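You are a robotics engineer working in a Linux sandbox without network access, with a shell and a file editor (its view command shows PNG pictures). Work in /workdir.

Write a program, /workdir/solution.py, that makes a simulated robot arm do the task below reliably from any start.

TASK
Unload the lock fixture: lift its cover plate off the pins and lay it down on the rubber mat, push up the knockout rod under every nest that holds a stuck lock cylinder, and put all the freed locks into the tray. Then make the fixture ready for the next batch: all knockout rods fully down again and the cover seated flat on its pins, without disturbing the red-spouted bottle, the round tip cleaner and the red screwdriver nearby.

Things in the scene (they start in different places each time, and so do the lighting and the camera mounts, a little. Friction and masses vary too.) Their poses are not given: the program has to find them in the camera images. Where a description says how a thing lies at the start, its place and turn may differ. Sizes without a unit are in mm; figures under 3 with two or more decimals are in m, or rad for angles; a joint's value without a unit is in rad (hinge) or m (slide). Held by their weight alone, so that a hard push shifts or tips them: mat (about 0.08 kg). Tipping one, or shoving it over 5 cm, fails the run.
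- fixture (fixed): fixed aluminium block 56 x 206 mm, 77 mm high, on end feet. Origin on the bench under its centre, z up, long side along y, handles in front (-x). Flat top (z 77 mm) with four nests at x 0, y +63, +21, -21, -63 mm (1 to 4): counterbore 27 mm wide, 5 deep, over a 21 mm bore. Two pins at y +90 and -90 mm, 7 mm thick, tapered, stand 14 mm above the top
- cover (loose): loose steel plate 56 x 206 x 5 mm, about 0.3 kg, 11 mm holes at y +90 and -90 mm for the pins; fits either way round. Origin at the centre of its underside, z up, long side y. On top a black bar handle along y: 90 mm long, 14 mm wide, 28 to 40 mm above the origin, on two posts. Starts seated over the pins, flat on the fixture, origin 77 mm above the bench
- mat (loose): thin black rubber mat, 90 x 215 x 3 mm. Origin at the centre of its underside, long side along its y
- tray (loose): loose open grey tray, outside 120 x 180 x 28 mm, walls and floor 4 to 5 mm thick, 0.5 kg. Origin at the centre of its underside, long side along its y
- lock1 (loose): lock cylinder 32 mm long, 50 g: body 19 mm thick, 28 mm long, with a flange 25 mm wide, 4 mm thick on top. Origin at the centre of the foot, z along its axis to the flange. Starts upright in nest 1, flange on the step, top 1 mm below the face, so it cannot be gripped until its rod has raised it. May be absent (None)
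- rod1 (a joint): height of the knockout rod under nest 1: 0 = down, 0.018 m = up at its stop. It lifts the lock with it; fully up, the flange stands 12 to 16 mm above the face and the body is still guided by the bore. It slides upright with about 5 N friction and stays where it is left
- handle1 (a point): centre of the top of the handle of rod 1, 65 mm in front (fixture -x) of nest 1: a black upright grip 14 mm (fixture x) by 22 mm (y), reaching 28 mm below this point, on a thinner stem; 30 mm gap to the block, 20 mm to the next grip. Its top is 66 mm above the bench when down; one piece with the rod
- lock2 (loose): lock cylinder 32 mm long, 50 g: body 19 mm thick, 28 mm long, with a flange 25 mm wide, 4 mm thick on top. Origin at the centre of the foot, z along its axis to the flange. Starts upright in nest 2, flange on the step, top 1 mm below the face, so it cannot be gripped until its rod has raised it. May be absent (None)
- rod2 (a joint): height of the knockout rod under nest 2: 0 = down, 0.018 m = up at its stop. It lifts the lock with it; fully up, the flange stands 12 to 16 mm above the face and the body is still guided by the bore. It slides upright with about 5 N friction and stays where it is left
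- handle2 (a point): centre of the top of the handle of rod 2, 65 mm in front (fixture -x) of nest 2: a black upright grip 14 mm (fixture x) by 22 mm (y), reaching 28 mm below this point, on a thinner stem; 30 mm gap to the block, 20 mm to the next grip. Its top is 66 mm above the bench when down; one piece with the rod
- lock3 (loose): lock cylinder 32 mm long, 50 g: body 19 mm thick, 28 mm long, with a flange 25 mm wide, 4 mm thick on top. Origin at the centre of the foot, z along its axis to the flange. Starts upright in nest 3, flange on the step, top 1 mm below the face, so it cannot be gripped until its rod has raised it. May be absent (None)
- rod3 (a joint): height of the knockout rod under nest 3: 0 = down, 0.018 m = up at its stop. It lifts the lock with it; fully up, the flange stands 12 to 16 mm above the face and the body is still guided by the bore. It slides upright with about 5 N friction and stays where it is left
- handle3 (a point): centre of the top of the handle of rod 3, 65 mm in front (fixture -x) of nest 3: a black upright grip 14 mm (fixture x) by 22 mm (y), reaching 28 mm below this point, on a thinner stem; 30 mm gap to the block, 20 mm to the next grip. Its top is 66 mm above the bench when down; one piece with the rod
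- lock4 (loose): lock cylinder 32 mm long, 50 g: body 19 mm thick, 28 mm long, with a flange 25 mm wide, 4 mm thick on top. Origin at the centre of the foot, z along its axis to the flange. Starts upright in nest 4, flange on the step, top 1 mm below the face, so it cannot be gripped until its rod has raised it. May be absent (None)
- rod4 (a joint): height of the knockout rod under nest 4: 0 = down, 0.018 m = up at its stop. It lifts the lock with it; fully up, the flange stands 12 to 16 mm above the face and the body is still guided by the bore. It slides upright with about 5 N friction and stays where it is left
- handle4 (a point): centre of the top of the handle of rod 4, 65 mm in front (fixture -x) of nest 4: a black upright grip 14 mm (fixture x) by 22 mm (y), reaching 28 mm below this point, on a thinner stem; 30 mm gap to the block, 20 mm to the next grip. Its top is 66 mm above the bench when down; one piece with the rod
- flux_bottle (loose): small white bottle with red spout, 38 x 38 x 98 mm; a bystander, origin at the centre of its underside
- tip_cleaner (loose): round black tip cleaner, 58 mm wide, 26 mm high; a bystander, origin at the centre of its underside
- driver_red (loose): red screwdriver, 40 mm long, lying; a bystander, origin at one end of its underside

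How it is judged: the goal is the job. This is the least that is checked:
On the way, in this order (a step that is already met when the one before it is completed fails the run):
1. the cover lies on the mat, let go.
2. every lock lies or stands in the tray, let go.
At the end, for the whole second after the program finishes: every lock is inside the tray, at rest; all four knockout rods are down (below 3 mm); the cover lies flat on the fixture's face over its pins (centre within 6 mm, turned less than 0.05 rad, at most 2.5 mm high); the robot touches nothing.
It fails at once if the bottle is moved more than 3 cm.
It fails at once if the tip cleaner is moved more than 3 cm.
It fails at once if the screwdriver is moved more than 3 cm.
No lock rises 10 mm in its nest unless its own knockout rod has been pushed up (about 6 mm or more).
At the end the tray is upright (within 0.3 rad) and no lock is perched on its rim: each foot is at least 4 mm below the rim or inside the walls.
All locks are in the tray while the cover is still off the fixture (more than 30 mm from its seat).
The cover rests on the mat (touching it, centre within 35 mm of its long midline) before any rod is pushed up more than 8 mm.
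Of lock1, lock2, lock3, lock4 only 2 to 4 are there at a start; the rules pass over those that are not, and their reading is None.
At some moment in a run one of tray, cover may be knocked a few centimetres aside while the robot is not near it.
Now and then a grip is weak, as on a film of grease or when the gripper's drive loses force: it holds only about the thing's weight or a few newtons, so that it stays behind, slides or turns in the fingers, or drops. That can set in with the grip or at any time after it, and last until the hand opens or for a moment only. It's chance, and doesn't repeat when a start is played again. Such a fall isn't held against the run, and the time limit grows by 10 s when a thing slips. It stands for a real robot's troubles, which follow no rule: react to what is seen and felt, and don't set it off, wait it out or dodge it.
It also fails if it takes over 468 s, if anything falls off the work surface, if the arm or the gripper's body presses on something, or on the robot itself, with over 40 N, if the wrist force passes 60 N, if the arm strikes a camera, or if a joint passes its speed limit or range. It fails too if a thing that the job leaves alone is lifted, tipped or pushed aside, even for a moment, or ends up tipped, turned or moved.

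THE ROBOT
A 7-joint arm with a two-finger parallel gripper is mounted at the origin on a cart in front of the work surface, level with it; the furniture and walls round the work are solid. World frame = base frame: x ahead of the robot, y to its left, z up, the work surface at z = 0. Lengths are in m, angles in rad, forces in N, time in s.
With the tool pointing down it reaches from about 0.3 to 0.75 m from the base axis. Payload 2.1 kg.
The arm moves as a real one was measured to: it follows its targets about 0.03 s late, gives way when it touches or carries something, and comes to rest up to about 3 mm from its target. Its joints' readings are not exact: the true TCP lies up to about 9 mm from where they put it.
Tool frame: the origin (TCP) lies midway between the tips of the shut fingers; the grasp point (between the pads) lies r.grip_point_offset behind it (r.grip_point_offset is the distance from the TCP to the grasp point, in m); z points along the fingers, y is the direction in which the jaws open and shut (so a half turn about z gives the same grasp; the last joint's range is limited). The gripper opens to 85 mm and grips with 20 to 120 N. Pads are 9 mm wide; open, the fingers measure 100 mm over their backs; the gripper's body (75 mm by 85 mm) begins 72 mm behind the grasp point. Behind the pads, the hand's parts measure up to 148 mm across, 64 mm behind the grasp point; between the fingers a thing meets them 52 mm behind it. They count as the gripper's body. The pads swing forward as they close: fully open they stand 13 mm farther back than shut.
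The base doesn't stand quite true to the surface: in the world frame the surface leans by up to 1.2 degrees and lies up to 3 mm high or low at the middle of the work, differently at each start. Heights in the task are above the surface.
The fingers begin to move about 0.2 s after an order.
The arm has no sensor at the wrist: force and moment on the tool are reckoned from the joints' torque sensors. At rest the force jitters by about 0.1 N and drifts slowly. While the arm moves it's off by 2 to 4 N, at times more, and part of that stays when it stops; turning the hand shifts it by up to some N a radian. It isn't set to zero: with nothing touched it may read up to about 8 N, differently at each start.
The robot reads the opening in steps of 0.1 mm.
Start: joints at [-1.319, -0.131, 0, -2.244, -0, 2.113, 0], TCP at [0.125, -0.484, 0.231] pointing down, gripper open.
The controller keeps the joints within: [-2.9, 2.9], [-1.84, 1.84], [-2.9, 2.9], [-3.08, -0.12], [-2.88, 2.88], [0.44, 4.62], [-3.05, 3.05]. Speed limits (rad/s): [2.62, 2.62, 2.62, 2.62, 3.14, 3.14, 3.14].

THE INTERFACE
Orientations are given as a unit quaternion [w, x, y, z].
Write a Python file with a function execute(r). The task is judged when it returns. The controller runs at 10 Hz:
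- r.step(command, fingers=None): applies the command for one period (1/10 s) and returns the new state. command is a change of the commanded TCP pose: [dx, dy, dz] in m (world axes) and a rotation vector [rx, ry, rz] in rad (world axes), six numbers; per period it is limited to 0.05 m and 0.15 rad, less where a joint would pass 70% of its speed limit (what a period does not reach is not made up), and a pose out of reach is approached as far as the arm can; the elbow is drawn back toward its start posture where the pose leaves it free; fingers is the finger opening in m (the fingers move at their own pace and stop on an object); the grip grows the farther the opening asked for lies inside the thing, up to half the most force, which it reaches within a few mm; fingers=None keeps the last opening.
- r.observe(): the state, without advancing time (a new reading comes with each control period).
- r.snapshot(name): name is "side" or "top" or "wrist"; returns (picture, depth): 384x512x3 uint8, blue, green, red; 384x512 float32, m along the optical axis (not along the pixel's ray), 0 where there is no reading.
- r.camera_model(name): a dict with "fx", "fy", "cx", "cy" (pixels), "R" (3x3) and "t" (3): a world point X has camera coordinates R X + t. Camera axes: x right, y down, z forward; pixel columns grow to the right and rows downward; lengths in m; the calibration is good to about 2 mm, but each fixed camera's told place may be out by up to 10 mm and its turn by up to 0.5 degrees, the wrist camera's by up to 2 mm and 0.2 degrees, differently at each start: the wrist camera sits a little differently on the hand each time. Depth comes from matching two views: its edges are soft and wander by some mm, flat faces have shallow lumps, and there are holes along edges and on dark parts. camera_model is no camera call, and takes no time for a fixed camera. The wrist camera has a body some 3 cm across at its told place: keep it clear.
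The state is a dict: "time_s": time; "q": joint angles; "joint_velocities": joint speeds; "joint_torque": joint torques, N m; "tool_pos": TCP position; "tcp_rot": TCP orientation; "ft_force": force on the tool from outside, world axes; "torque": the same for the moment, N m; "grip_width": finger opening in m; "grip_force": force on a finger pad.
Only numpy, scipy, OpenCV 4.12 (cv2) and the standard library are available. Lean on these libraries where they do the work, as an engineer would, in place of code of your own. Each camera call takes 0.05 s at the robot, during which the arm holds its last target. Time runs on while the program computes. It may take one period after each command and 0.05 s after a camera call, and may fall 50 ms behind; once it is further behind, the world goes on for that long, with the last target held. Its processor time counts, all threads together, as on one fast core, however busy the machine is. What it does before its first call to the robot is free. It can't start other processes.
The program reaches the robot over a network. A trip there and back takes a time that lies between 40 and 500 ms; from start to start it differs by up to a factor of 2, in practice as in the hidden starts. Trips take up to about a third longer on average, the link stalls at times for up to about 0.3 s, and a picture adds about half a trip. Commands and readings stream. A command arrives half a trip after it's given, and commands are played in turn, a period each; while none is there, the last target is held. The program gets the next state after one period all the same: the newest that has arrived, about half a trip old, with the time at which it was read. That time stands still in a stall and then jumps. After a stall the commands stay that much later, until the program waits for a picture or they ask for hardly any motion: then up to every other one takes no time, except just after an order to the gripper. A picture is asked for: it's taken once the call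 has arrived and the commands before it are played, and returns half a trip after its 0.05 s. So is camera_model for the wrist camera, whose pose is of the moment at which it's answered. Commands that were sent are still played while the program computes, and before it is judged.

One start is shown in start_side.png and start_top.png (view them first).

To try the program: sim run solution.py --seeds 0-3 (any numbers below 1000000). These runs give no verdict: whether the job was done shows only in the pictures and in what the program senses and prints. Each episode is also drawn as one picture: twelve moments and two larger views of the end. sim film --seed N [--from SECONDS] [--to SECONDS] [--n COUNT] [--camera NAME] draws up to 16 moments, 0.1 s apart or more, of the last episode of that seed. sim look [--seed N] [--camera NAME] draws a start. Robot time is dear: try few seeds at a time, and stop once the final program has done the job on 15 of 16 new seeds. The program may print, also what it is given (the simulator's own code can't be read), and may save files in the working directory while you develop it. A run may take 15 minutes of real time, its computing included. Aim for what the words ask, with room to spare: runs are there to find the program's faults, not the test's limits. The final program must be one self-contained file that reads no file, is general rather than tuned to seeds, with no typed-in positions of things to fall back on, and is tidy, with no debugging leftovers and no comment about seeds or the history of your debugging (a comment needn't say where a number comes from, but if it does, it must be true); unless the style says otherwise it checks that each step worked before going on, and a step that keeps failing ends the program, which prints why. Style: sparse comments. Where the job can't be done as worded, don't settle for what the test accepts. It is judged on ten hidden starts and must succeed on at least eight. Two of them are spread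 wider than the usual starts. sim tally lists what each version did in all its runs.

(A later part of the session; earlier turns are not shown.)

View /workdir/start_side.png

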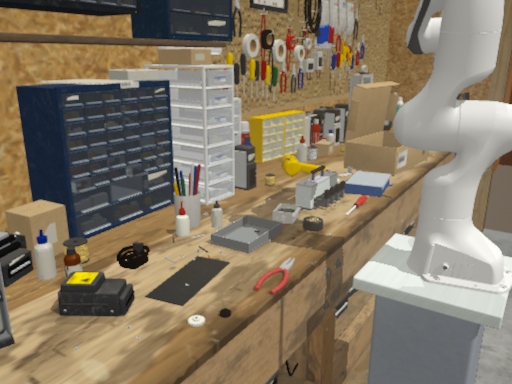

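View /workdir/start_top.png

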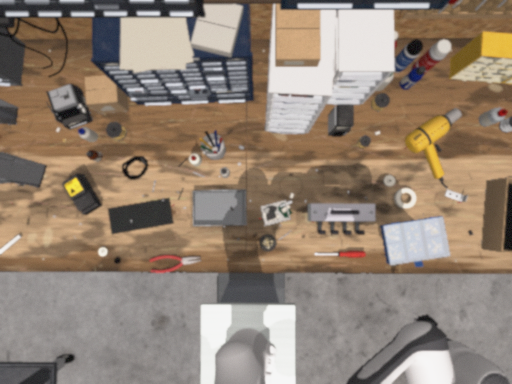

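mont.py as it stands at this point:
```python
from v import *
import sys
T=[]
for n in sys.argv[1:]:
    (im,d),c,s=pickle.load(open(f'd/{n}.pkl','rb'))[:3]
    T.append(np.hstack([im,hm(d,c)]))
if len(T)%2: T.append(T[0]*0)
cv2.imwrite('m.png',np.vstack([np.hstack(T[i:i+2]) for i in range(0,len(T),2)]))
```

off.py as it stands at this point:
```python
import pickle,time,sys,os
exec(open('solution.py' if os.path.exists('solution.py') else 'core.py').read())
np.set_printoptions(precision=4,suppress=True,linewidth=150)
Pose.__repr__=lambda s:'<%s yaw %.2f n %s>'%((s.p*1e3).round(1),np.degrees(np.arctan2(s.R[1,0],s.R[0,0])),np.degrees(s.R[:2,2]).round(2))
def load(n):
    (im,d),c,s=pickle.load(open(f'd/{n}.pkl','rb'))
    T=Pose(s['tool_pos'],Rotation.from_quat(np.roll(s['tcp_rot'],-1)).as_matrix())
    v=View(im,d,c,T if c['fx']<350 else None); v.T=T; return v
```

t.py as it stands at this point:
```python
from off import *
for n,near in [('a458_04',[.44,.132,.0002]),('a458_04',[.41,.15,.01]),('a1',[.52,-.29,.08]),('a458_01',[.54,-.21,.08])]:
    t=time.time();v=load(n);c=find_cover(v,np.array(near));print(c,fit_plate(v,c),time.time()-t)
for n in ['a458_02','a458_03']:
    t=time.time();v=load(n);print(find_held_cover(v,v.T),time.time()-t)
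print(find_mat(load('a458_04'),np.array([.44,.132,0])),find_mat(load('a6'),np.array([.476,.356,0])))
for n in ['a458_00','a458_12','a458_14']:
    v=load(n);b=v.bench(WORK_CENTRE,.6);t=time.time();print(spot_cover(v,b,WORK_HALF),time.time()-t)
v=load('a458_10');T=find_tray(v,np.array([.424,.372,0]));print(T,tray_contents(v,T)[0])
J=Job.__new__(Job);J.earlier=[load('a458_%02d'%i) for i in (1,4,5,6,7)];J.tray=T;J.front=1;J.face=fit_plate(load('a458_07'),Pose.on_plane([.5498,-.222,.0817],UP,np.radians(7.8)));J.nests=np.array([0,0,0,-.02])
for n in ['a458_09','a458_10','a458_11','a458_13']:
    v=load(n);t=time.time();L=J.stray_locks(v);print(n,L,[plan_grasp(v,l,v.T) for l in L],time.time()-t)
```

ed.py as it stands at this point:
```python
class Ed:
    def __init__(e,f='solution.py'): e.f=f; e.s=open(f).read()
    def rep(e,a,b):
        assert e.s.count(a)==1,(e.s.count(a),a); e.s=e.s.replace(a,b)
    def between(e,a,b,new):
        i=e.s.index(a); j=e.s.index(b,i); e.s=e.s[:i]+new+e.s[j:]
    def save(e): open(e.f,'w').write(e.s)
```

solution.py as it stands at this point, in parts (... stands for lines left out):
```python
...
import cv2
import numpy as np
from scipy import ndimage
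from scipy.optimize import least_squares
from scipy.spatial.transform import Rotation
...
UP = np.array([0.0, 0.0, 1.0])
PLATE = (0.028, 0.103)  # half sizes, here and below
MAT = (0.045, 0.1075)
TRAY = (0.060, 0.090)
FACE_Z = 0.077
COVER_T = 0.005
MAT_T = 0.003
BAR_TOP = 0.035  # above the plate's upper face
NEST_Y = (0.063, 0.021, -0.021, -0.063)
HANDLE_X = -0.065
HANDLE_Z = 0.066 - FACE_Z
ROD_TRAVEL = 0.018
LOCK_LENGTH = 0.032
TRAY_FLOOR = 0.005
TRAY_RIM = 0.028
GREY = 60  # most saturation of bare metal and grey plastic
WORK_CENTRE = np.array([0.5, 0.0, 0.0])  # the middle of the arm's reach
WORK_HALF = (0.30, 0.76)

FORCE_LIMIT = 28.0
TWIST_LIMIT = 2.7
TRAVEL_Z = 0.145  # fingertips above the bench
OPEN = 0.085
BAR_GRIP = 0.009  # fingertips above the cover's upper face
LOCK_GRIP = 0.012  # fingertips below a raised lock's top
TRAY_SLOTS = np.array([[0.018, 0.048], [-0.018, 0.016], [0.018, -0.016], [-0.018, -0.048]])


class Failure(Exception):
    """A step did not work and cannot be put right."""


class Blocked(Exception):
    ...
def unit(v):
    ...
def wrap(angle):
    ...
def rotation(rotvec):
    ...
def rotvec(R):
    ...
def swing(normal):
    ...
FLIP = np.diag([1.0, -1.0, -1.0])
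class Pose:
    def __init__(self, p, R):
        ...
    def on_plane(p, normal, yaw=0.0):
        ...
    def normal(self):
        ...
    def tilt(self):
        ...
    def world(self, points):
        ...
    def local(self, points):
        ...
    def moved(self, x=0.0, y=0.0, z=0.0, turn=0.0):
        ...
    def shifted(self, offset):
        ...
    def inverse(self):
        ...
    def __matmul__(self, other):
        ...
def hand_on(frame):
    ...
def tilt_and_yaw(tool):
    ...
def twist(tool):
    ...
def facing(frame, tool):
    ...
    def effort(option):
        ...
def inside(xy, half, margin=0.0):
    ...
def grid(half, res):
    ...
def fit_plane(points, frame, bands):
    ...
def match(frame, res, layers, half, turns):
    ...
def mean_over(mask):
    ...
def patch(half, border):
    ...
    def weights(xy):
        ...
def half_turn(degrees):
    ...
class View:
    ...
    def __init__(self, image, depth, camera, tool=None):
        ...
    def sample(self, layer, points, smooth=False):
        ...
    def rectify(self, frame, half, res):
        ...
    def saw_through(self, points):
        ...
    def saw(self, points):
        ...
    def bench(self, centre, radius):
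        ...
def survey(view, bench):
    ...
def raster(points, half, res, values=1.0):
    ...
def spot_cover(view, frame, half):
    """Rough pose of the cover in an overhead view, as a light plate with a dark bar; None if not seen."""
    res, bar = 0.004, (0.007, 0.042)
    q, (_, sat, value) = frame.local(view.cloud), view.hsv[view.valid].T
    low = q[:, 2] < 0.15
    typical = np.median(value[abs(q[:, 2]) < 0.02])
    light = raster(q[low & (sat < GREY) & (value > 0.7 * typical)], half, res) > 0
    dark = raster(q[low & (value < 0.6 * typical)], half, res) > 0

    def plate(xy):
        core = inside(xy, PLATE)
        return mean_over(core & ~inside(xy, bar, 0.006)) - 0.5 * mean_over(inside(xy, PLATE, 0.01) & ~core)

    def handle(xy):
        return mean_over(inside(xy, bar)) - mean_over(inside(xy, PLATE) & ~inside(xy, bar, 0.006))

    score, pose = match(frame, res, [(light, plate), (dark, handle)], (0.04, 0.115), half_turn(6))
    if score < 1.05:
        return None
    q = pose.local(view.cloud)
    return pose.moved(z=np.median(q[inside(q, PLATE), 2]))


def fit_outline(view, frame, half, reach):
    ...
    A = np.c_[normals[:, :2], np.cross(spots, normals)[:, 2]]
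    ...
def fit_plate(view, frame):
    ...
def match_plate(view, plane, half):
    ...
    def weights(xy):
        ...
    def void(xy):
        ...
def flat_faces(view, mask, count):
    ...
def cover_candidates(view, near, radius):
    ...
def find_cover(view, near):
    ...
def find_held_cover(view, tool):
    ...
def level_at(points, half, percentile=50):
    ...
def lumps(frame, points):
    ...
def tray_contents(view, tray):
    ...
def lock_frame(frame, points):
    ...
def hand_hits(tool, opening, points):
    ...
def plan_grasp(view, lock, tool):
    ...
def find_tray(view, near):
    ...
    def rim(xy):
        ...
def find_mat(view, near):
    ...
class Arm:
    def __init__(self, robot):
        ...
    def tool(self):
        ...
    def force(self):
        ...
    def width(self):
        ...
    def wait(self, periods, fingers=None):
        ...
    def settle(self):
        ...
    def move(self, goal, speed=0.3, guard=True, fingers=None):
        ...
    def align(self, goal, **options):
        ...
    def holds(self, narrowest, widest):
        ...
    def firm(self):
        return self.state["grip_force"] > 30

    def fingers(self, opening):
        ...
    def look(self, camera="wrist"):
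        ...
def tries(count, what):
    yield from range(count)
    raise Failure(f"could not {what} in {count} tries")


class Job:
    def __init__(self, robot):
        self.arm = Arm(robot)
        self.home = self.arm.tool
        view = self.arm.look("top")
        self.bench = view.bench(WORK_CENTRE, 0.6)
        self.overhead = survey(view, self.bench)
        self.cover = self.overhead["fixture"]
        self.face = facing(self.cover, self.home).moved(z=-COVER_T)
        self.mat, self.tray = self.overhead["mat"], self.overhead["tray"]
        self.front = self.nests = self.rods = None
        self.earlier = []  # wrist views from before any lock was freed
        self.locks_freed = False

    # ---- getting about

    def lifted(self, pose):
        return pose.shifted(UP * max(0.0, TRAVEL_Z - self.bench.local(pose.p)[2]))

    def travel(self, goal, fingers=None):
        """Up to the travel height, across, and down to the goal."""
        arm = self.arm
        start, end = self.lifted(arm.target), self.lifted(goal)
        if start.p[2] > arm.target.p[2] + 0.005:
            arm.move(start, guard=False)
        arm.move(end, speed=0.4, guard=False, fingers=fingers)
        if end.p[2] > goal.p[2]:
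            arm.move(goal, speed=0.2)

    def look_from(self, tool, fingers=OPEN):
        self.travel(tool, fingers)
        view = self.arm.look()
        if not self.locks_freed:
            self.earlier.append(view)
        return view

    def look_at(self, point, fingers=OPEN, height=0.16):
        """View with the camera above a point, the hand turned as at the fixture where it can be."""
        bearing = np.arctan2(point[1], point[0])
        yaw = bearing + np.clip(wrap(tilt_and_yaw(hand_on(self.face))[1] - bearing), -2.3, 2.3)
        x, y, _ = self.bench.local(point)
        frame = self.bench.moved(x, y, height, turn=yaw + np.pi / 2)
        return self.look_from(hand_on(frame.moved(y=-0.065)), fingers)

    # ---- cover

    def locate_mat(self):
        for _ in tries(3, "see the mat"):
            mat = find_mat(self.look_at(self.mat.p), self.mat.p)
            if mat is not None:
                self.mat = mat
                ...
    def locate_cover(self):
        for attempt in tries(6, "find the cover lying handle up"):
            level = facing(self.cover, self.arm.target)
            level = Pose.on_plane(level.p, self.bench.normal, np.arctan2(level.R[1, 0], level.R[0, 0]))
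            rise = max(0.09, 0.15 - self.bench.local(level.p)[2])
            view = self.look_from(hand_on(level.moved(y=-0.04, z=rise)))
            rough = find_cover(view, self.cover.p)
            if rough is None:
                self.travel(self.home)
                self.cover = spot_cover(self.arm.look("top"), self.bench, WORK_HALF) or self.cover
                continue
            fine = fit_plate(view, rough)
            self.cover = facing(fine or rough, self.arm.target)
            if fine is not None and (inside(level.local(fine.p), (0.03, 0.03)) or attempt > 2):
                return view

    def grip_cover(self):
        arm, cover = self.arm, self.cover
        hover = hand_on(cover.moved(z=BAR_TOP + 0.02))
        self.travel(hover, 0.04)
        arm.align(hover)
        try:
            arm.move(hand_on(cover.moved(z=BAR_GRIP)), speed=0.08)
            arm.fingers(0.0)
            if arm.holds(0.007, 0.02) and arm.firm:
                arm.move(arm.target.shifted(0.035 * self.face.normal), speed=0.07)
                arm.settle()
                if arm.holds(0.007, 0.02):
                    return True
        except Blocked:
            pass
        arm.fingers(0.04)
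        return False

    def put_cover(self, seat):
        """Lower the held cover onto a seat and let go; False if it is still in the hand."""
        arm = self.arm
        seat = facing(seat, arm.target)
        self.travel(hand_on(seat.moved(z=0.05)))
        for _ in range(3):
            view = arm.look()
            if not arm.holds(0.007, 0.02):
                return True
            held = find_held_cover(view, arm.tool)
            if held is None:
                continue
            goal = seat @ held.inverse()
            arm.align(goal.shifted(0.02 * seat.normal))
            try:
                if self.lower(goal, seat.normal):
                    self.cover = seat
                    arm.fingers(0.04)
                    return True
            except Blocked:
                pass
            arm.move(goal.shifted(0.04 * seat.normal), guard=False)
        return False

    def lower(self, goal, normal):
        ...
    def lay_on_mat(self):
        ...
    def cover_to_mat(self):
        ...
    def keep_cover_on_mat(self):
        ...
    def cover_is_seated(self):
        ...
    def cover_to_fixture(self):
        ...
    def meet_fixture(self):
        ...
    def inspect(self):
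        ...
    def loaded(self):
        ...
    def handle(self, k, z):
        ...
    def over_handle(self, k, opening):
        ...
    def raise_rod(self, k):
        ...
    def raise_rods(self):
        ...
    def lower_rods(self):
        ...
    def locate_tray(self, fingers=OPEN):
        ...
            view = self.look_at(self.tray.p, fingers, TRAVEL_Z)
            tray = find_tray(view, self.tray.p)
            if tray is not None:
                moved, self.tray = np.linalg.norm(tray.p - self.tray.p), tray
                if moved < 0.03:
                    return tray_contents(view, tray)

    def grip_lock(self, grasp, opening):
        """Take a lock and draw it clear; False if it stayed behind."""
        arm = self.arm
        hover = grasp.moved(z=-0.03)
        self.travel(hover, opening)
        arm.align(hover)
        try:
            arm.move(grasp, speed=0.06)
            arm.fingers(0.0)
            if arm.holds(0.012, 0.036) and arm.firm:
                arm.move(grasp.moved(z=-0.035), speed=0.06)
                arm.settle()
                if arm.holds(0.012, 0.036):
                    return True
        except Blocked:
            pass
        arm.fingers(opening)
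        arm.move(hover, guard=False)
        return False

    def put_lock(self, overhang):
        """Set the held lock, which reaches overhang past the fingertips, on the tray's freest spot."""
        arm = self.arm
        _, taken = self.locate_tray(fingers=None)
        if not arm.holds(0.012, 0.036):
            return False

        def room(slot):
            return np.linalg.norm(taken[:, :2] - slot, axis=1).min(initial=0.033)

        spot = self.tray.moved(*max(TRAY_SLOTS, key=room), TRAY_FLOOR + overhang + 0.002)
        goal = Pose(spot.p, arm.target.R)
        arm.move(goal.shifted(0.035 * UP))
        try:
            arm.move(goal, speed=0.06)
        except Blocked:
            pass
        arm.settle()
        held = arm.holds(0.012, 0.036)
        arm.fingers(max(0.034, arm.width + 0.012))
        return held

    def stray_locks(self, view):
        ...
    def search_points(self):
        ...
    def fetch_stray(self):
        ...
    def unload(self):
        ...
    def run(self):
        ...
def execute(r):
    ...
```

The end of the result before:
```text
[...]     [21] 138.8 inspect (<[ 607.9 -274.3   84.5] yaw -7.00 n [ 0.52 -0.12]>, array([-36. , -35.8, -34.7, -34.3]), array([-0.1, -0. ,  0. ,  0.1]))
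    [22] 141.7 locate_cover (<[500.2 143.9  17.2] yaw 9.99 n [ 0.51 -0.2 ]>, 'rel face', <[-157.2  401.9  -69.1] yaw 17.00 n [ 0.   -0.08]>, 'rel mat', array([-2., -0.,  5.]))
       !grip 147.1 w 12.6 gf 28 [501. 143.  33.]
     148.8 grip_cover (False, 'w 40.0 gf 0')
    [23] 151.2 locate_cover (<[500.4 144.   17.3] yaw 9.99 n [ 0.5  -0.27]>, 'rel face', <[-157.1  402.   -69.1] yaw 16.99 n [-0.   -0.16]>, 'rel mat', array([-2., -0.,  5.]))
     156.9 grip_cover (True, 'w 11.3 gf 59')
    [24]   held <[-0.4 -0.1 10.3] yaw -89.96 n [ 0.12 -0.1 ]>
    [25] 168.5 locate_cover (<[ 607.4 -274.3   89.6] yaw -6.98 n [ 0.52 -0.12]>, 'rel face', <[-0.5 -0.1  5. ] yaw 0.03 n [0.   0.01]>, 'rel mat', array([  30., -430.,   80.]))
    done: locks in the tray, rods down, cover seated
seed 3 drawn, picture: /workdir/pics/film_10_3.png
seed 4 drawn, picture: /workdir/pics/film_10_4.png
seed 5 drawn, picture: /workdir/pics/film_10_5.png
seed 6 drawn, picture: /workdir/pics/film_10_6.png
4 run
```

```bash
cd /workdir; python3 mont.py 2004_{09,10,11,12,13,15} 8b74_{10,12}
```

View /workdir/m.png

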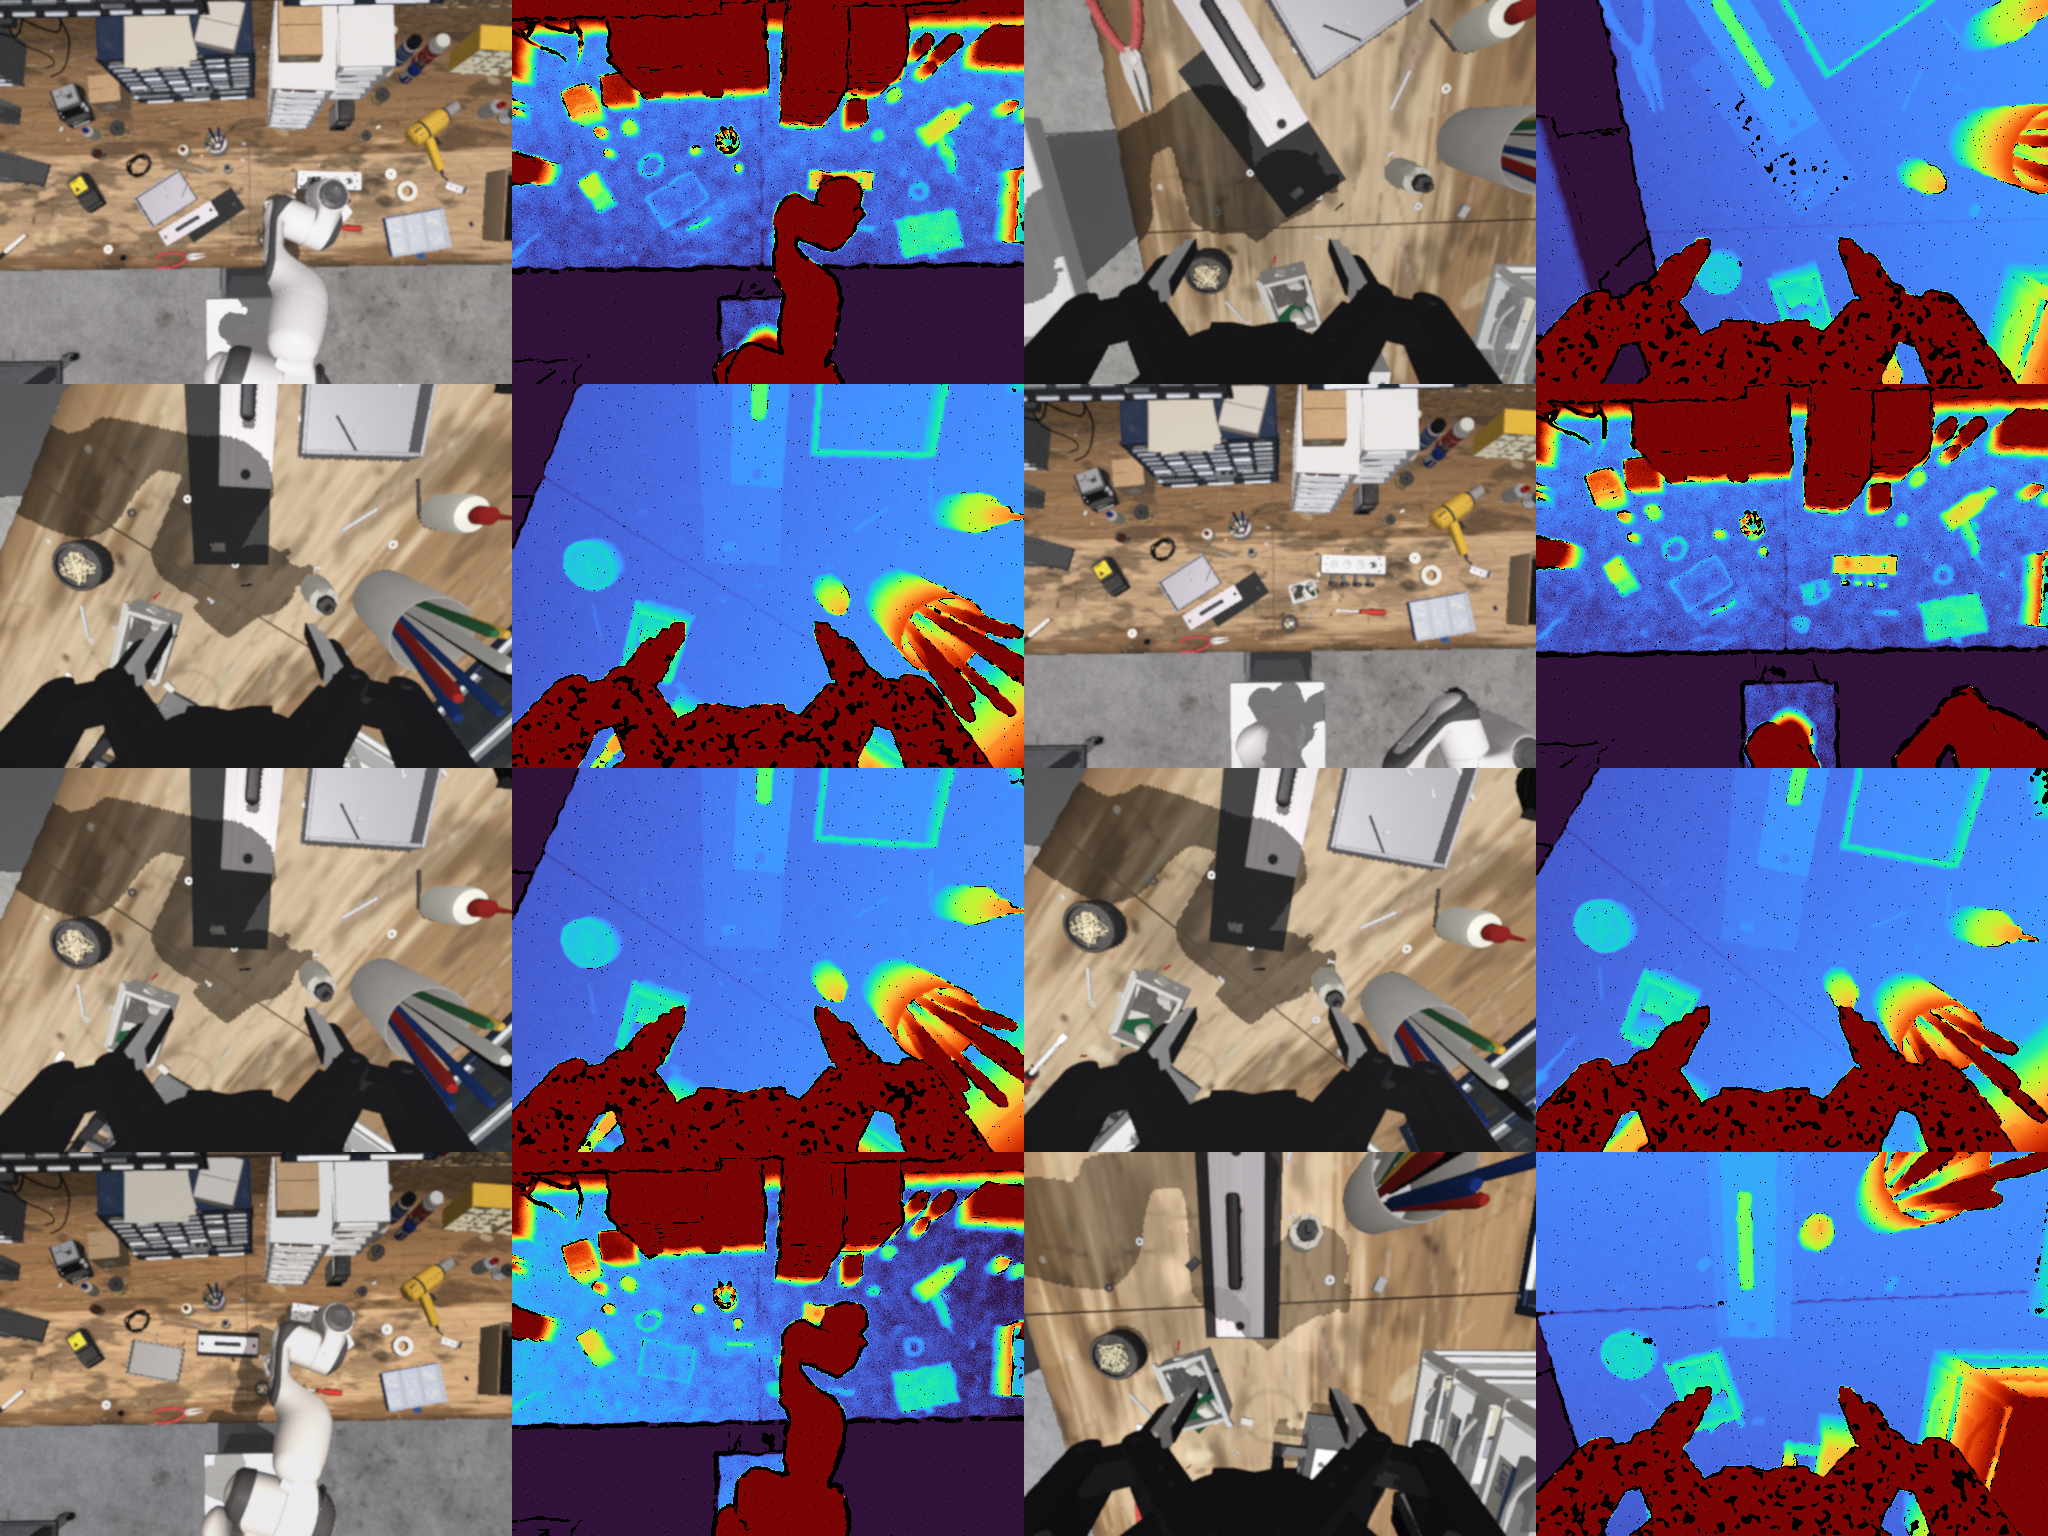

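```bash
cd /workdir; cat > t.py <<'E'
from off import *
import off
m0=off.match;T=[]
def m(frame,res,layers,half,turns):
    o=m0(frame,res,layers,half,turns);print(o)
    if len(layers)==2:T.append(np.dstack([layers[0][0],layers[1][0],layers[1][0]*0])[::-1,::-1].astype('u1')*255)
    return o
off.match=m
for n in ['2004_09','2004_12','8b74_09','8b74_10']:
    v=load(n);b=v.bench(WORK_CENTRE,.6);print(n,spot_cover(v,b,(.2,.5)))
cv2.imwrite('m.png',cv2.resize(np.vstack(T),None,fx=3,fy=3,interpolation=0))
E
python3 t.py
```

View /workdir/m.png

```text
(1.0734795331954956, <[496.   92.   -2.3] yaw 42.00 n [-0.98 -0.01]>)
2004_09 <[495.9  92.    1.6] yaw 42.00 n [-0.98 -0.01]>
(1.0758302211761475, <[492.   88.   -2.1] yaw 36.00 n [-0.95 -0.05]>)
2004_12 <[492.  88.  -0.] yaw 36.00 n [-0.95 -0.05]>
(1.1337950229644775, <[524.   76.    2.7] yaw 0.00 n [ 0.16 -1.05]>)
8b74_09 <[524.   75.8  12.3] yaw 0.00 n [ 0.16 -1.05]>
(1.0586557388305664, <[524.   72.    2.8] yaw -6.00 n [ 0.14 -1.04]>)
8b74_10 <[524.   71.8  12.7] yaw -6.00 n [ 0.14 -1.04]>
```

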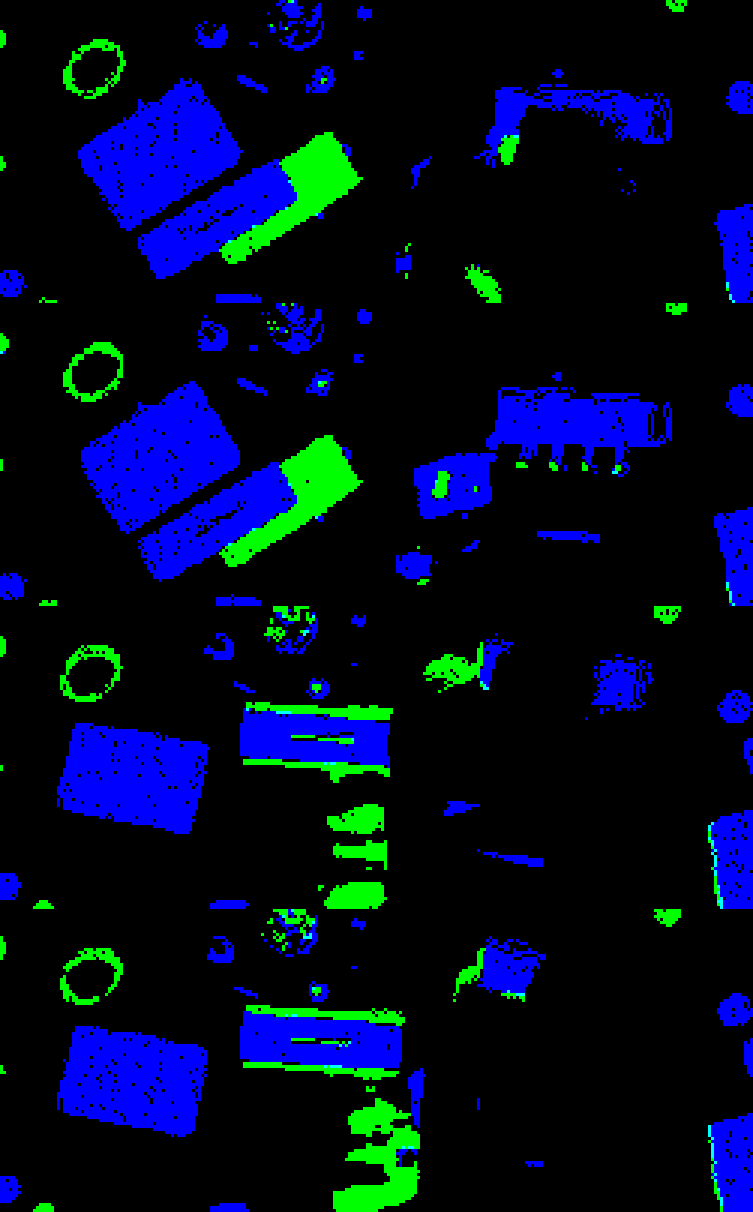

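```bash
cd /workdir; python3 - <<'E'
from ed import Ed
e=Ed()
e.between("    res, bar = 0.004, (0.007","    def handle(xy)",'''    res, bar = 0.004, (0.007, 0.042)
    value = view.image.max(2)
    filled = cv2.morphologyEx(value, cv2.MORPH_CLOSE, np.ones((9, 9)))[view.valid]
    value, q = value[view.valid], frame.local(view.cloud)
    typical = np.median(value[abs(q[:, 2]) < 0.02])
    low = (q[:, 2] < 0.15) & (view.hsv[view.valid][:, 1] < GREY) & (filled > 0.6 * typical)
    light = raster(q[low & (value > 0.6 * typical)], half, res) > 0
    stripe = raster(q[low & (value < 0.6 * filled)], half, res) > 0

    def plate(xy):
        core = inside(xy, PLATE)
        return mean_over(core & ~inside(xy, bar, 0.006)) - 0.5 * mean_over(inside(xy, PLATE, 0.01) & ~core)

''')
e.rep("(dark, handle)","(stripe, handle)")
e.rep("score < 1.05","score < 1.2")
e.save()
E
cat > t.py <<'E'
from off import *
import off,glob
m0=off.match;T=[]
def m(frame,res,layers,half,turns):
    o=m0(frame,res,layers,half,turns);print(n,round(o[0],2),o[1])
    if len(layers)==2:T.append(np.dstack([layers[0][0],layers[1][0],layers[1][0]*0])[::-1,::-1].astype('u1')*255)
    return o
off.match=m
for f in sorted(glob.glob('d/????_??.pkl')):
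    n=f[2:-4];v=load(n)
    if v.camera['fx']>350 and v.eye[2]>1 and not (n[:4]=='2004' and int(n[5:])>12):
        b=v.bench(WORK_CENTRE,.6);spot_cover(v,b,(.2,.5))
T=T[:len(T)//4*4]
cv2.imwrite('m.png',cv2.resize(np.vstack([np.hstack(T[i:i+4]) for i in range(0,len(T),4)]),None,fx=2,fy=2,interpolation=0))
E
python3 t.py
```

View /workdir/m.png

```text
0ced_00 1.52 <[ 580.  -256.    -8.8] yaw -18.00 n [0.95 0.1 ]>
0ced_08 1.66 <[484.   84.   -7.7] yaw -0.00 n [0.98 0.16]>
0ced_09 1.67 <[484.   84.   -7.6] yaw -0.00 n [0.95 0.11]>
0ced_10 1.68 <[484.   84.   -7.5] yaw -0.00 n [0.94 0.13]>
2004_00 1.53 <[ 548.  -260.    -1.5] yaw 0.00 n [-0.99  0.  ]>
2004_08 1.56 <[436.  128.   -3.3] yaw 30.00 n [-1.03 -0.01]>
2004_09 1.51 <[412.  208.   -3.7] yaw 30.00 n [-0.98 -0.01]>
2004_12 1.53 <[412.  208.   -3.4] yaw 30.00 n [-0.95 -0.05]>
8b74_00 1.47 <[ 608.  -243.9   -3.4] yaw -12.00 n [ 0.16 -1.06]>
8b74_08 1.58 <[524.   72.    2.5] yaw -6.00 n [ 0.15 -1.04]>
8b74_09 1.54 <[524.   76.    2.7] yaw -6.00 n [ 0.16 -1.05]>
8b74_10 1.56 <[524.   76.    2.8] yaw -6.00 n [ 0.14 -1.04]>
8b74_14 1.48 <[548.  32.   2.] yaw 0.00 n [ 0.12 -1.06]>
a458_00 1.6 <[ 540.  -212.    -3.4] yaw 6.00 n [ 1.06 -0.31]>
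a458_08 1.68 <[440.  132.    0.4] yaw 6.00 n [ 1.05 -0.3 ]>
a458_09 1.69 <[396.  196.    1.7] yaw 6.00 n [ 1.05 -0.33]>
a458_14 1.66 <[440.  132.    0.4] yaw 6.00 n [ 1.03 -0.32]>
a458_15 1.65 <[440.  132.    0.4] yaw 6.00 n [ 1.12 -0.3 ]>
ba81_00 1.52 <[ 632.  -196.     3.7] yaw -18.00 n [-0.31 -0.96]>
ba81_08 1.59 <[428.  268.   10.5] yaw -12.00 n [-0.28 -0.95]>
ba81_09 1.54 <[428.  268.   10.4] yaw -12.00 n [-0.35 -0.97]>
ba81_10 1.55 <[428.  268.   10.4] yaw -12.00 n [-0.27 -0.94]>
ba81_11 1.44 <[396.  304.   10.9] yaw -12.00 n [-0.31 -0.98]>
dd23_00 1.47 <[ 604.  -280.     6.7] yaw -6.00 n [0.73 0.05]>
dd23_08 1.62 <[496.  140.    7.7] yaw 12.00 n [0.76 0.02]>
dd23_09 1.64 <[496.  136.    7.9] yaw 12.00 n [0.75 0.02]>
dd23_10 1.65 <[496.  136.    7.9] yaw 6.00 n [0.72 0.04]>
```

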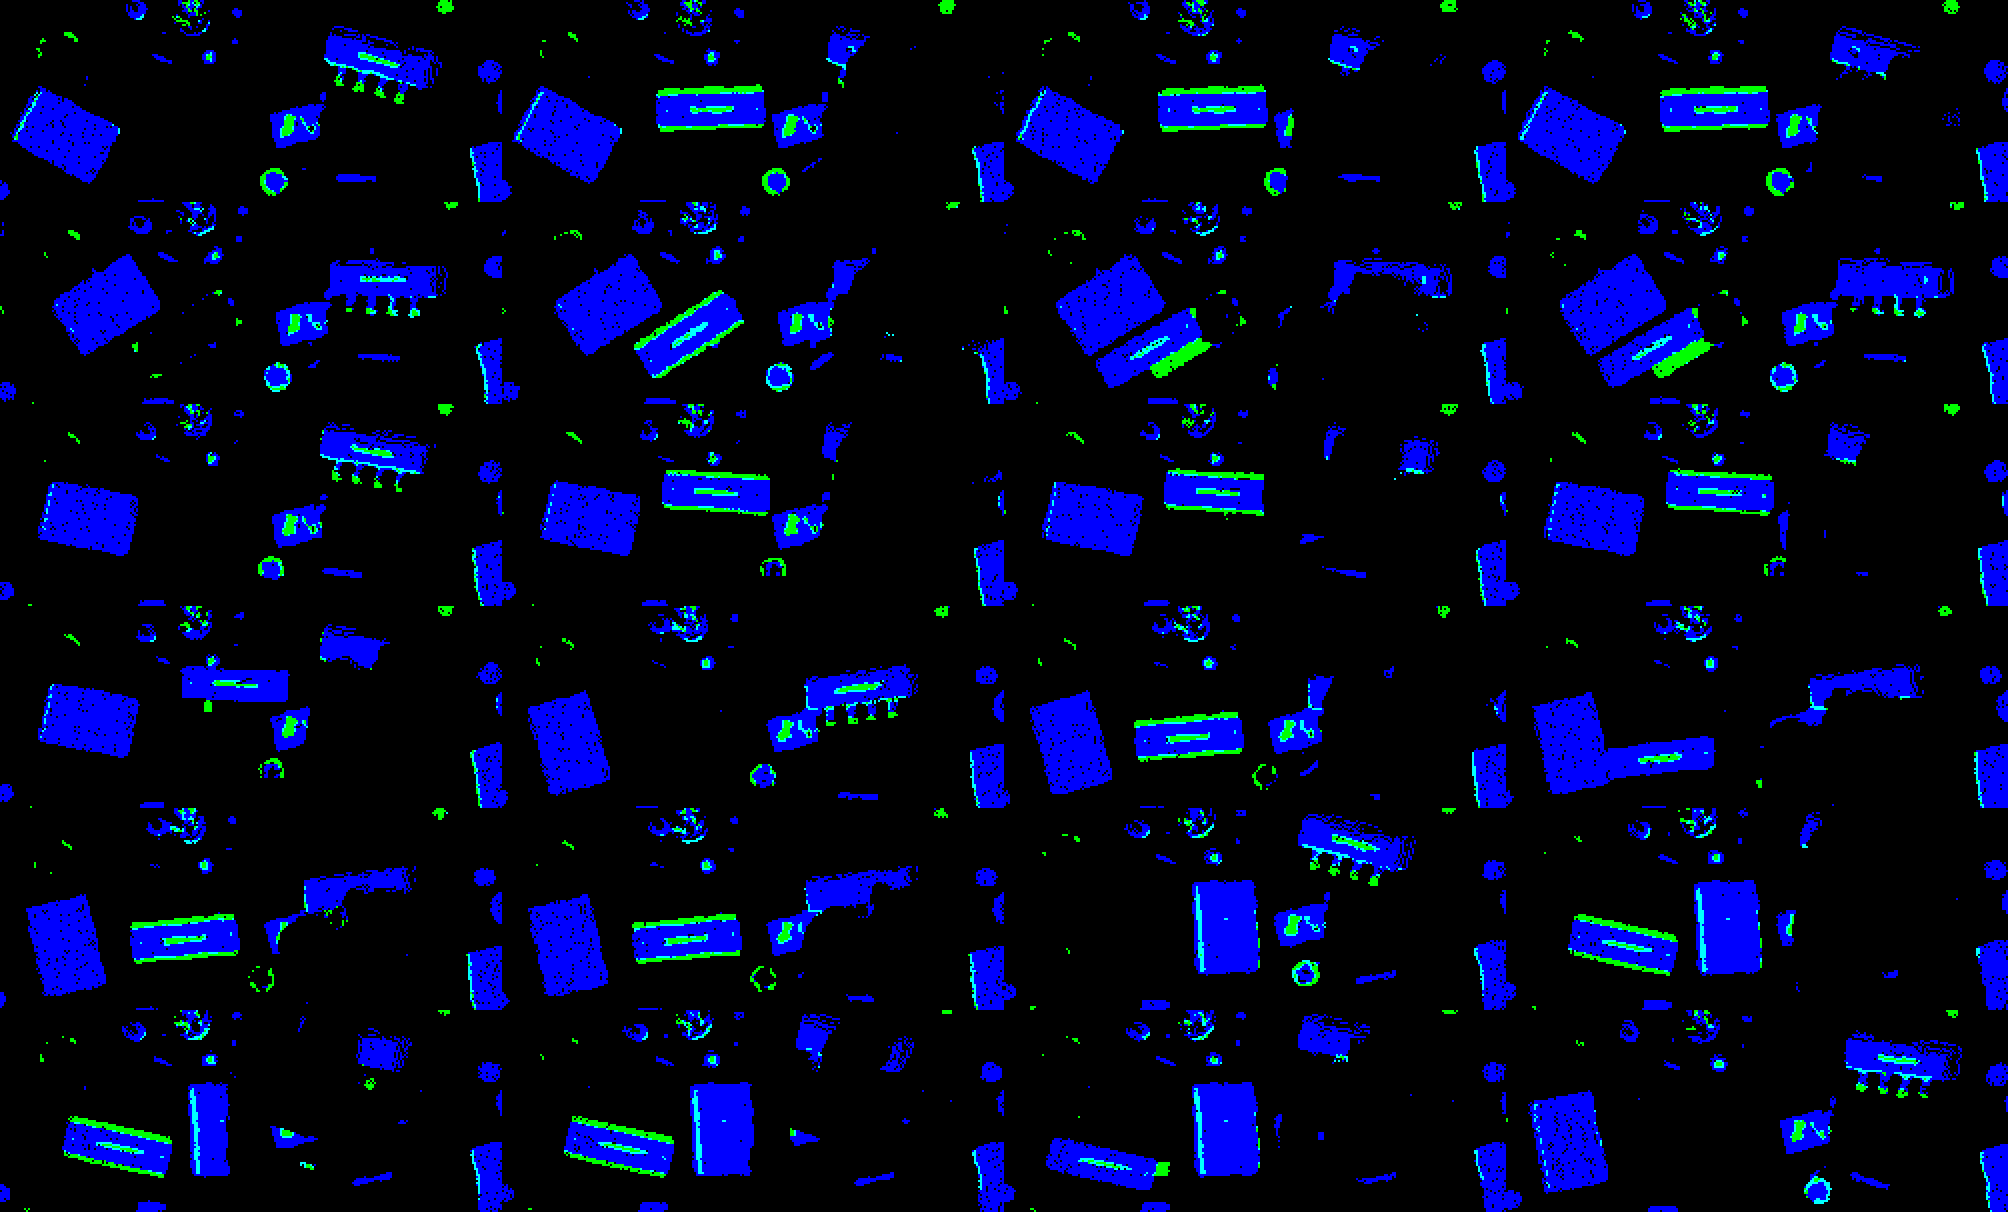

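```bash
cd /workdir; python3 - <<'E'
from ed import Ed
e=Ed()
e.rep('["grip_force"] > 30','["grip_force"] > 45')
e.between("    def grip_cover(self)","    def put_cover",'''    def take(self, grasp, clearance, opening, widths, lift):
        """Grip a thing and draw it out along lift; False if the grip missed or is weak."""
        arm = self.arm
        hover = grasp.moved(z=-clearance)
        self.travel(hover, opening)
        arm.align(hover)
        try:
            arm.move(grasp, speed=0.07)
            arm.fingers(0.0)
            if arm.holds(*widths) and arm.firm:
                arm.move(grasp.shifted(lift), speed=0.07)
                arm.settle()
                if arm.holds(*widths) and arm.firm:
                    return True
                if arm.holds(*widths):
                    arm.move(grasp.shifted(0.1 * lift), speed=0.03)
        except Blocked:
            pass
        print("the grip did not hold")
        arm.fingers(opening)
        arm.move(hover, guard=False)
        return False

    def grip_cover(self):
        grasp = hand_on(self.cover.moved(z=BAR_GRIP))
        return self.take(grasp, 0.046, 0.04, BAR_WIDTHS, 0.035 * self.face.normal)

''')
i=e.s.index("    def take(");j=e.s.index("    def grip_cover");t=e.s[i:j];e.s=e.s[:i]+e.s[j:]
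e.rep("    # ---- cover\n",t+"    # ---- cover\n")
e.between("    def grip_lock(","    def put_lock",'''    def grip_lock(self, grasp, opening):
        return self.take(grasp, 0.03, opening, LOCK_WIDTHS, -0.035 * grasp.normal)

''')
e.s=e.s.replace("holds(0.007, 0.02)","holds(*BAR_WIDTHS)").replace("holds(0.012, 0.036)","holds(*LOCK_WIDTHS)")
e.rep("TRAY_SLOTS =","BAR_WIDTHS = (0.007, 0.020)  # finger readings on the cover's bar or a rod's grip\nLOCK_WIDTHS = (0.012, 0.036)\nTRAY_SLOTS =")
e.rep('''            view = self.look_from(hand_on(level.moved(y=-0.04, z=rise)))
''','''            spot = level.moved(y=-0.04, z=rise).shifted(-0.015 * unit(level.p * [1, 1, 0]))
            view = self.look_from(hand_on(spot))
''')
e.save()
E
cat > inj.py <<'E'

_sstep=_Spy.step
def _inj(s,c,f=None):
    st=s.r.observe(); y=st['tool_pos'][1]; w=st['grip_width']
    s.k=getattr(s,'k',0)
    if s.k>0:
        s.k-=1; return s.r.step(c,0.0 if s.k==0 else s.w)
    if PLAN and s.f==0 and w>.007 and st['tool_pos'][2]>.13:
        kind,sign,y0=PLAN[0]
        if (kind=='cover')==(w<.014) and sign*c[1]>.002 and sign*(y+4*c[1]-y0)>0:
            PLAN.pop(0); s.k=6; s.w=w+.014; print('   INJECT',kind,st['time_s'],st['tool_pos']); return s.r.step(c,s.w)
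    return _sstep(s,c,f)
_Spy.step=_inj
E
mk(){ cat solution.py dbg.py inj.py > $1; echo "PLAN=$2" >> $1; }
mk i1.py "[('cover',1,-.08),('lock',1,-.15),('lock',1,.1),('cover',-1,.02)]"
mk i2.py "[('lock',1,-.24),('lock',1,-.06),('cover',-1,-.15)]"
cat > show.sh <<'E'
cut -c1-170 $1 | grep -v -e ' lower (True' -e 'put_cover (True' -e 'put_lock (True' -e 'grip_lock (True'
E
sim run i1.py --seeds 3 > log1.txt; sim run i2.py --seeds 7 >> log1.txt; sh show.sh log1.txt
```

```text
seed 3: ran (245.91 s, 23.56 s of it while the program computed)
  peaks (forces smoothed over 0.04 s; joint_speed as a share of its limit): {'wrist_N': 21.21, 'joint_speed': 0.34}
  printed:
    TAG 2004
    [0][1][2]   8.0 locate_tray (<[496.  301.    4.1] yaw 32.00 n [-1.35 -0.34]>, 0)
    [3]  10.4 locate_mat <[440.  140.    4.4] yaw 34.00 n [-1.37 -0.45]>
    [4]  13.2 locate_cover (<[ 548.2 -253.3   84.1] yaw -1.70 n [-1.51 -0.26]>, 'rel face', <[ 1.3 10.8  8.6] yaw 0.30 n [-0.51 -0.28]>, 'rel mat', array([-128., -387.,  
      18.4 grip_cover (True, 'w 11.3 gf 60')
       INJECT cover 19.375 [ 0.5349 -0.2036  0.1426]
       INJECT lock 20.0667 [0.4702 0.0277 0.1431]
       !grip 20.9 w 39.4 gf 0 [438. 138. 133.]
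       !grip 21.3 w 24.6 gf 0 [438. 138.  65.]
       !grip 21.4 w 9.6 gf 0 [438. 139.  59.]
       !grip 22.2 w 0.0 gf 0 [439. 139.  60.]
    [6][7][8]  32.9 locate_cover (<[479.8  34.4   9.1] yaw 29.50 n [-0.59 -1.53]>, 'rel face', <[-78.8 285.1 -69.5] yaw 31.18 n [ 0.95 -1.24]>, 'rel mat', array([ -26., -
      40.1 grip_cover (True, 'w 11.3 gf 60')
    [9]   held <[ 0.3 -0.   9.5] yaw -89.96 n [0.02 0.84]>
    [10][11][12]  61.8 locate_cover (<[411.2 222.    8.3] yaw 30.76 n [-1.35 -0.3 ]>, 'rel face', <[-153.   470.7  -69.3] yaw 32.45 n [ 0.16 -0.03]>, 'rel mat', array([22
      68.8 grip_cover (True, 'w 11.4 gf 59')
    [13]   held <[-0.9  0.4  9.3] yaw -90.31 n [ 0.16 -0.01]>
    [14][15][16]  88.6 locate_cover (<[438.4 138.8   8.5] yaw 33.93 n [-1.3  -0.21]>, 'rel face', <[-123.3  388.2  -69.4] yaw 35.61 n [0.2  0.06]>, 'rel mat', array([-2.,
    [17]  91.5 inspect (<[ 548.3 -253.3   78.9] yaw -1.76 n [-1.46 -0.2 ]>, array([ -0.7,  -0.7,  -0.7, -33.8]), array([0.2, 0.4, 0.1, 0.2]))
    3 locks in the fixture
    [18][19][20][21] 117.3 inspect (<[ 548.3 -253.6   79.2] yaw -1.76 n [-1.33 -0.21]>, array([ 16.1,  16. ,  15.8, -33.9]), array([17.9, 18. , 17.9, -0.1]))
       INJECT lock 124.4667 [ 0.5251 -0.0055  0.1427]
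       !grip 125.2 w 34.5 gf 0 [491. 230. 142.]
    [22] 126.3 locate_tray (<[496.1 301.    4. ] yaw 32.01 n [-1.38 -0.47]>, 1)
     126.3 put_lock (False, 'w 0.0 gf 0')
    [23] 128.2 locate_tray (<[496.1 301.    4.1] yaw 32.01 n [-1.36 -0.49]>, 1)
    [24] 132.0 inspect (<[ 548.4 -253.4   79.1] yaw -1.72 n [-1.36 -0.22]>, array([-17.8,  16. ,  15.8, -33.9]), array([17.8, 18. , 18. , -0.3]))
    [25] 140.6 locate_tray (<[496.1 301.    4. ] yaw 32.01 n [-1.37 -0.46]>, 1)
    [26] 148.7 inspect (<[ 548.5 -253.1   79. ] yaw -1.73 n [-1.51 -0.26]>, array([-17.5, -18.3,  16. , -34.1]), array([17.8, 18. , 18.1,  0.1]))
    [27] 157.1 locate_tray (<[496.1 301.    4. ] yaw 32.01 n [-1.37 -0.46]>, 2)
    [28] 163.3 locate_tray (<[496.2 301.    4.1] yaw 32.01 n [-1.34 -0.53]>, 3)
    [29] 167.1 inspect (<[ 548.6 -252.9   79. ] yaw -1.74 n [-1.45 -0.29]>, array([-17.5, -17.8, -17.3, -33.2]), array([17.8, 17.8, 17.8, -0.3]))
    [30] 168.3 inspect (<[ 548.3 -253.    79. ] yaw -1.75 n [-1.38 -0.24]>, array([-17.8, -18. , -17.2, -34. ]), array([17.6, 17.7, 17.7, -0.2]))
    [31] 182.9 inspect (<[ 548.2 -253.6   79.2] yaw -1.72 n [-1.44 -0.19]>, array([-35.2, -35.7, -34.7, -33.1]), array([-0.2,  0. , -0.1,  0. ]))
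    [32] 185.7 locate_cover (<[438.4 139.2   8.9] yaw 33.92 n [-1.44 -0.32]>, 'rel face', <[-123.3  389.   -68.8] yaw 35.63 n [ 0.01 -0.13]>, 'rel mat', array([-2.,  0., 
     191.9 grip_cover (True, 'w 11.4 gf 59')
       INJECT cover 193.1333 [0.438  0.1304 0.1407]
       !grip 193.9 w 25.5 gf 0 [ 502. -103.  143.]
       !grip 194.3 w 12.0 gf 0 [ 535. -221.  143.]
       !grip 194.4 w 0.6 gf 0 [ 540. -236.  143.]
    [34][35][36][37][38][39][40][41][42][43][44]stopped: could not find the cover lying handle up in 6 tries
seed 3 drawn, picture: /workdir/pics/film_11_3.png
1 run
seed 7: ran (193.88 s, 9.18 s of it while the program computed)
  peaks (forces smoothed over 0.04 s; joint_speed as a share of its limit): {'wrist_N': 20.81, 'joint_speed': 0.78}
  printed:
    TAG 5f7c
    [0][1][2]   7.1 locate_tray (<[485.  328.   10.4] yaw 34.00 n [-0.86 -0.98]>, 0)
    [3]   9.5 locate_mat <[535.6  73.9   9.6] yaw 10.99 n [-0.92 -0.89]>
    [4]  12.0 locate_cover (<[ 529.8 -269.8   83.6] yaw -10.72 n [-0.99 -0.73]>, 'rel face', <[ 3.3  0.5 12.4] yaw 3.28 n [-0.07  0.27]>, 'rel mat', array([ -70., -335., 
      17.7 grip_cover (True, 'w 11.4 gf 60')
    [5]   held <[-0.3  1.   9.6] yaw -90.04 n [ 0.02 -0.01]>
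    [6]  28.9 locate_cover (<[534.2  73.4  14.6] yaw 11.05 n [-1.03 -0.92]>, 'rel face', <[-60.5 336.9 -68.5] yaw 21.78 n [-0.01 -0.2 ]>, 'rel mat', array([-1., -0.,  5.]
    [7]  31.5 inspect (<[ 530.  -269.2   78.3] yaw -10.57 n [-1.12 -0.69]>, array([ -0.7,  -0.5,  -0.7, -33.5]), array([0.4, 0.4, 0.3, 0.1]))
    3 locks in the fixture
    [8][9][10][11]  56.3 inspect (<[ 529.9 -269.5   78.7] yaw -10.67 n [-1.08 -0.67]>, array([ 16.1,  16.2,  16.3, -33.5]), array([18.3, 18.3, 18.3, -0. ]))
       INJECT lock 62.225 [ 0.5411 -0.209   0.1303]
       INJECT lock 62.925 [ 0.529  -0.1205  0.1421]
       !grip 63.7 w 48.6 gf 0 [485. 167. 147.]
       !grip 64.0 w 40.1 gf 0 [476. 237. 147.]
       !grip 64.1 w 25.1 gf 0 [474. 252. 148.]
       !grip 64.2 w 10.1 gf 0 [472. 261. 147.]
       !grip 64.3 w 0.1 gf 0 [472. 263. 147.]
    [12][13]  67.1 locate_tray (<[435.3 302.9   9.3] yaw 34.00 n [-0.85 -0.98]>, 0)
      67.1 put_lock (False, 'w 0.0 gf 0')
    [14]  68.7 locate_tray (<[435.4 303.    9.3] yaw 33.99 n [-0.86 -1.04]>, 0)
    [15]  72.2 inspect (<[ 530.  -269.3   78.6] yaw -10.66 n [-1.07 -0.73]>, array([-17.5,  16.3,  16.4, -33.2]), array([18.4, 18.1, 18.3,  0.3]))
    [16][17][18]fetching a dropped lock
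    [19]  85.5 locate_tray (<[435.4 303.    9.3] yaw 34.00 n [-0.85 -0.99]>, 0)
      89.2 fetch_stray (True, 'w 34.0 gf 0')
    [20] 100.0 locate_tray (<[435.4 303.    9.1] yaw 34.00 n [-0.85 -0.95]>, 1)
    [21] 107.7 inspect (<[ 530.1 -269.1   78.5] yaw -10.70 n [-1.04 -0.74]>, array([-17.6, -17. ,  16.2, -33.1]), array([18.2, 17.9, 18.2, -0. ]))
    [22] 116.0 locate_tray (<[435.4 303.    9.1] yaw 34.00 n [-0.85 -0.96]>, 2)
    [23] 121.6 locate_tray (<[435.4 303.    9.3] yaw 33.99 n [-0.86 -1.04]>, 3)
    [24] 125.0 inspect (<[ 530.  -269.3   78.7] yaw -10.67 n [-1.12 -0.73]>, array([-18.1, -17.1, -17.6, -33.6]), array([18.2, 18.1, 18.1, -0. ]))
    [25] 126.2 inspect (<[ 529.9 -269.4   78.7] yaw -10.63 n [-1.13 -0.72]>, array([-17.9, -17.6, -17.5, -32.6]), array([18.4, 18.2, 18. , -0.3]))
    [26] 140.7 inspect (<[ 529.9 -269.6   78.8] yaw -10.62 n [-1.01 -0.66]>, array([-35.3, -35.5, -34.5, -33.1]), array([ 0. ,  0. ,  0.2, -0.1]))
    [27] 143.1 locate_cover (<[534.2  72.9  14.5] yaw 11.05 n [-1.1  -0.89]>, 'rel face', <[-59.8 336.5 -68.3] yaw 21.67 n [-0.04 -0.24]>, 'rel mat', array([-1., -1.,  5.
    the grip did not hold
     149.3 grip_cover (False, 'w 40.0 gf 0')
    [28] 151.5 locate_cover (<[533.1  73.3  14.6] yaw 11.11 n [-1.12 -0.92]>, 'rel face', <[-61.  336.7 -68.2] yaw 21.72 n [-0.06 -0.28]>, 'rel mat', array([-2., -0.,  5.
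     157.9 grip_cover (True, 'w 11.7 gf 54')
       INJECT cover 159.2917 [ 0.531  -0.0033  0.1424]
       !grip 160.1 w 25.7 gf 0 [ 527. -259.  139.]
       !grip 160.4 w 18.4 gf 0 [ 528. -270.  137.]
       !grip 160.5 w 3.5 gf 0 [ 528. -270.  134.]
       !grip 161.2 w 0.0 gf 0 [ 529. -270.  133.]
    [30][31][32] 171.9 locate_cover (<[ 410.8 -201.9   41.1] yaw -61.06 n [-29.37  22.17]>, 'rel face', <[-130.    44.1  -36.3] yaw -49.53 n [-32.28  17.02]>, 'rel mat', 
     180.4 grip_cover (True, 'w 11.5 gf 60')
    [33]   held <[-2.3  1.2  8.2] yaw -89.68 n [0.34 0.01]>
    [34] 192.2 locate_cover (<[ 529.8 -270.5   83.7] yaw -10.36 n [-0.9  -0.68]>, 'rel face', <[ 0.1 -0.8  5. ] yaw 0.26 n [ 0.11 -0.  ]>, 'rel mat', array([ -70., -336.,
    done: locks in the tray, rods down, cover seated
seed 7 drawn, picture: /workdir/pics/film_12_7.png
1 run
```

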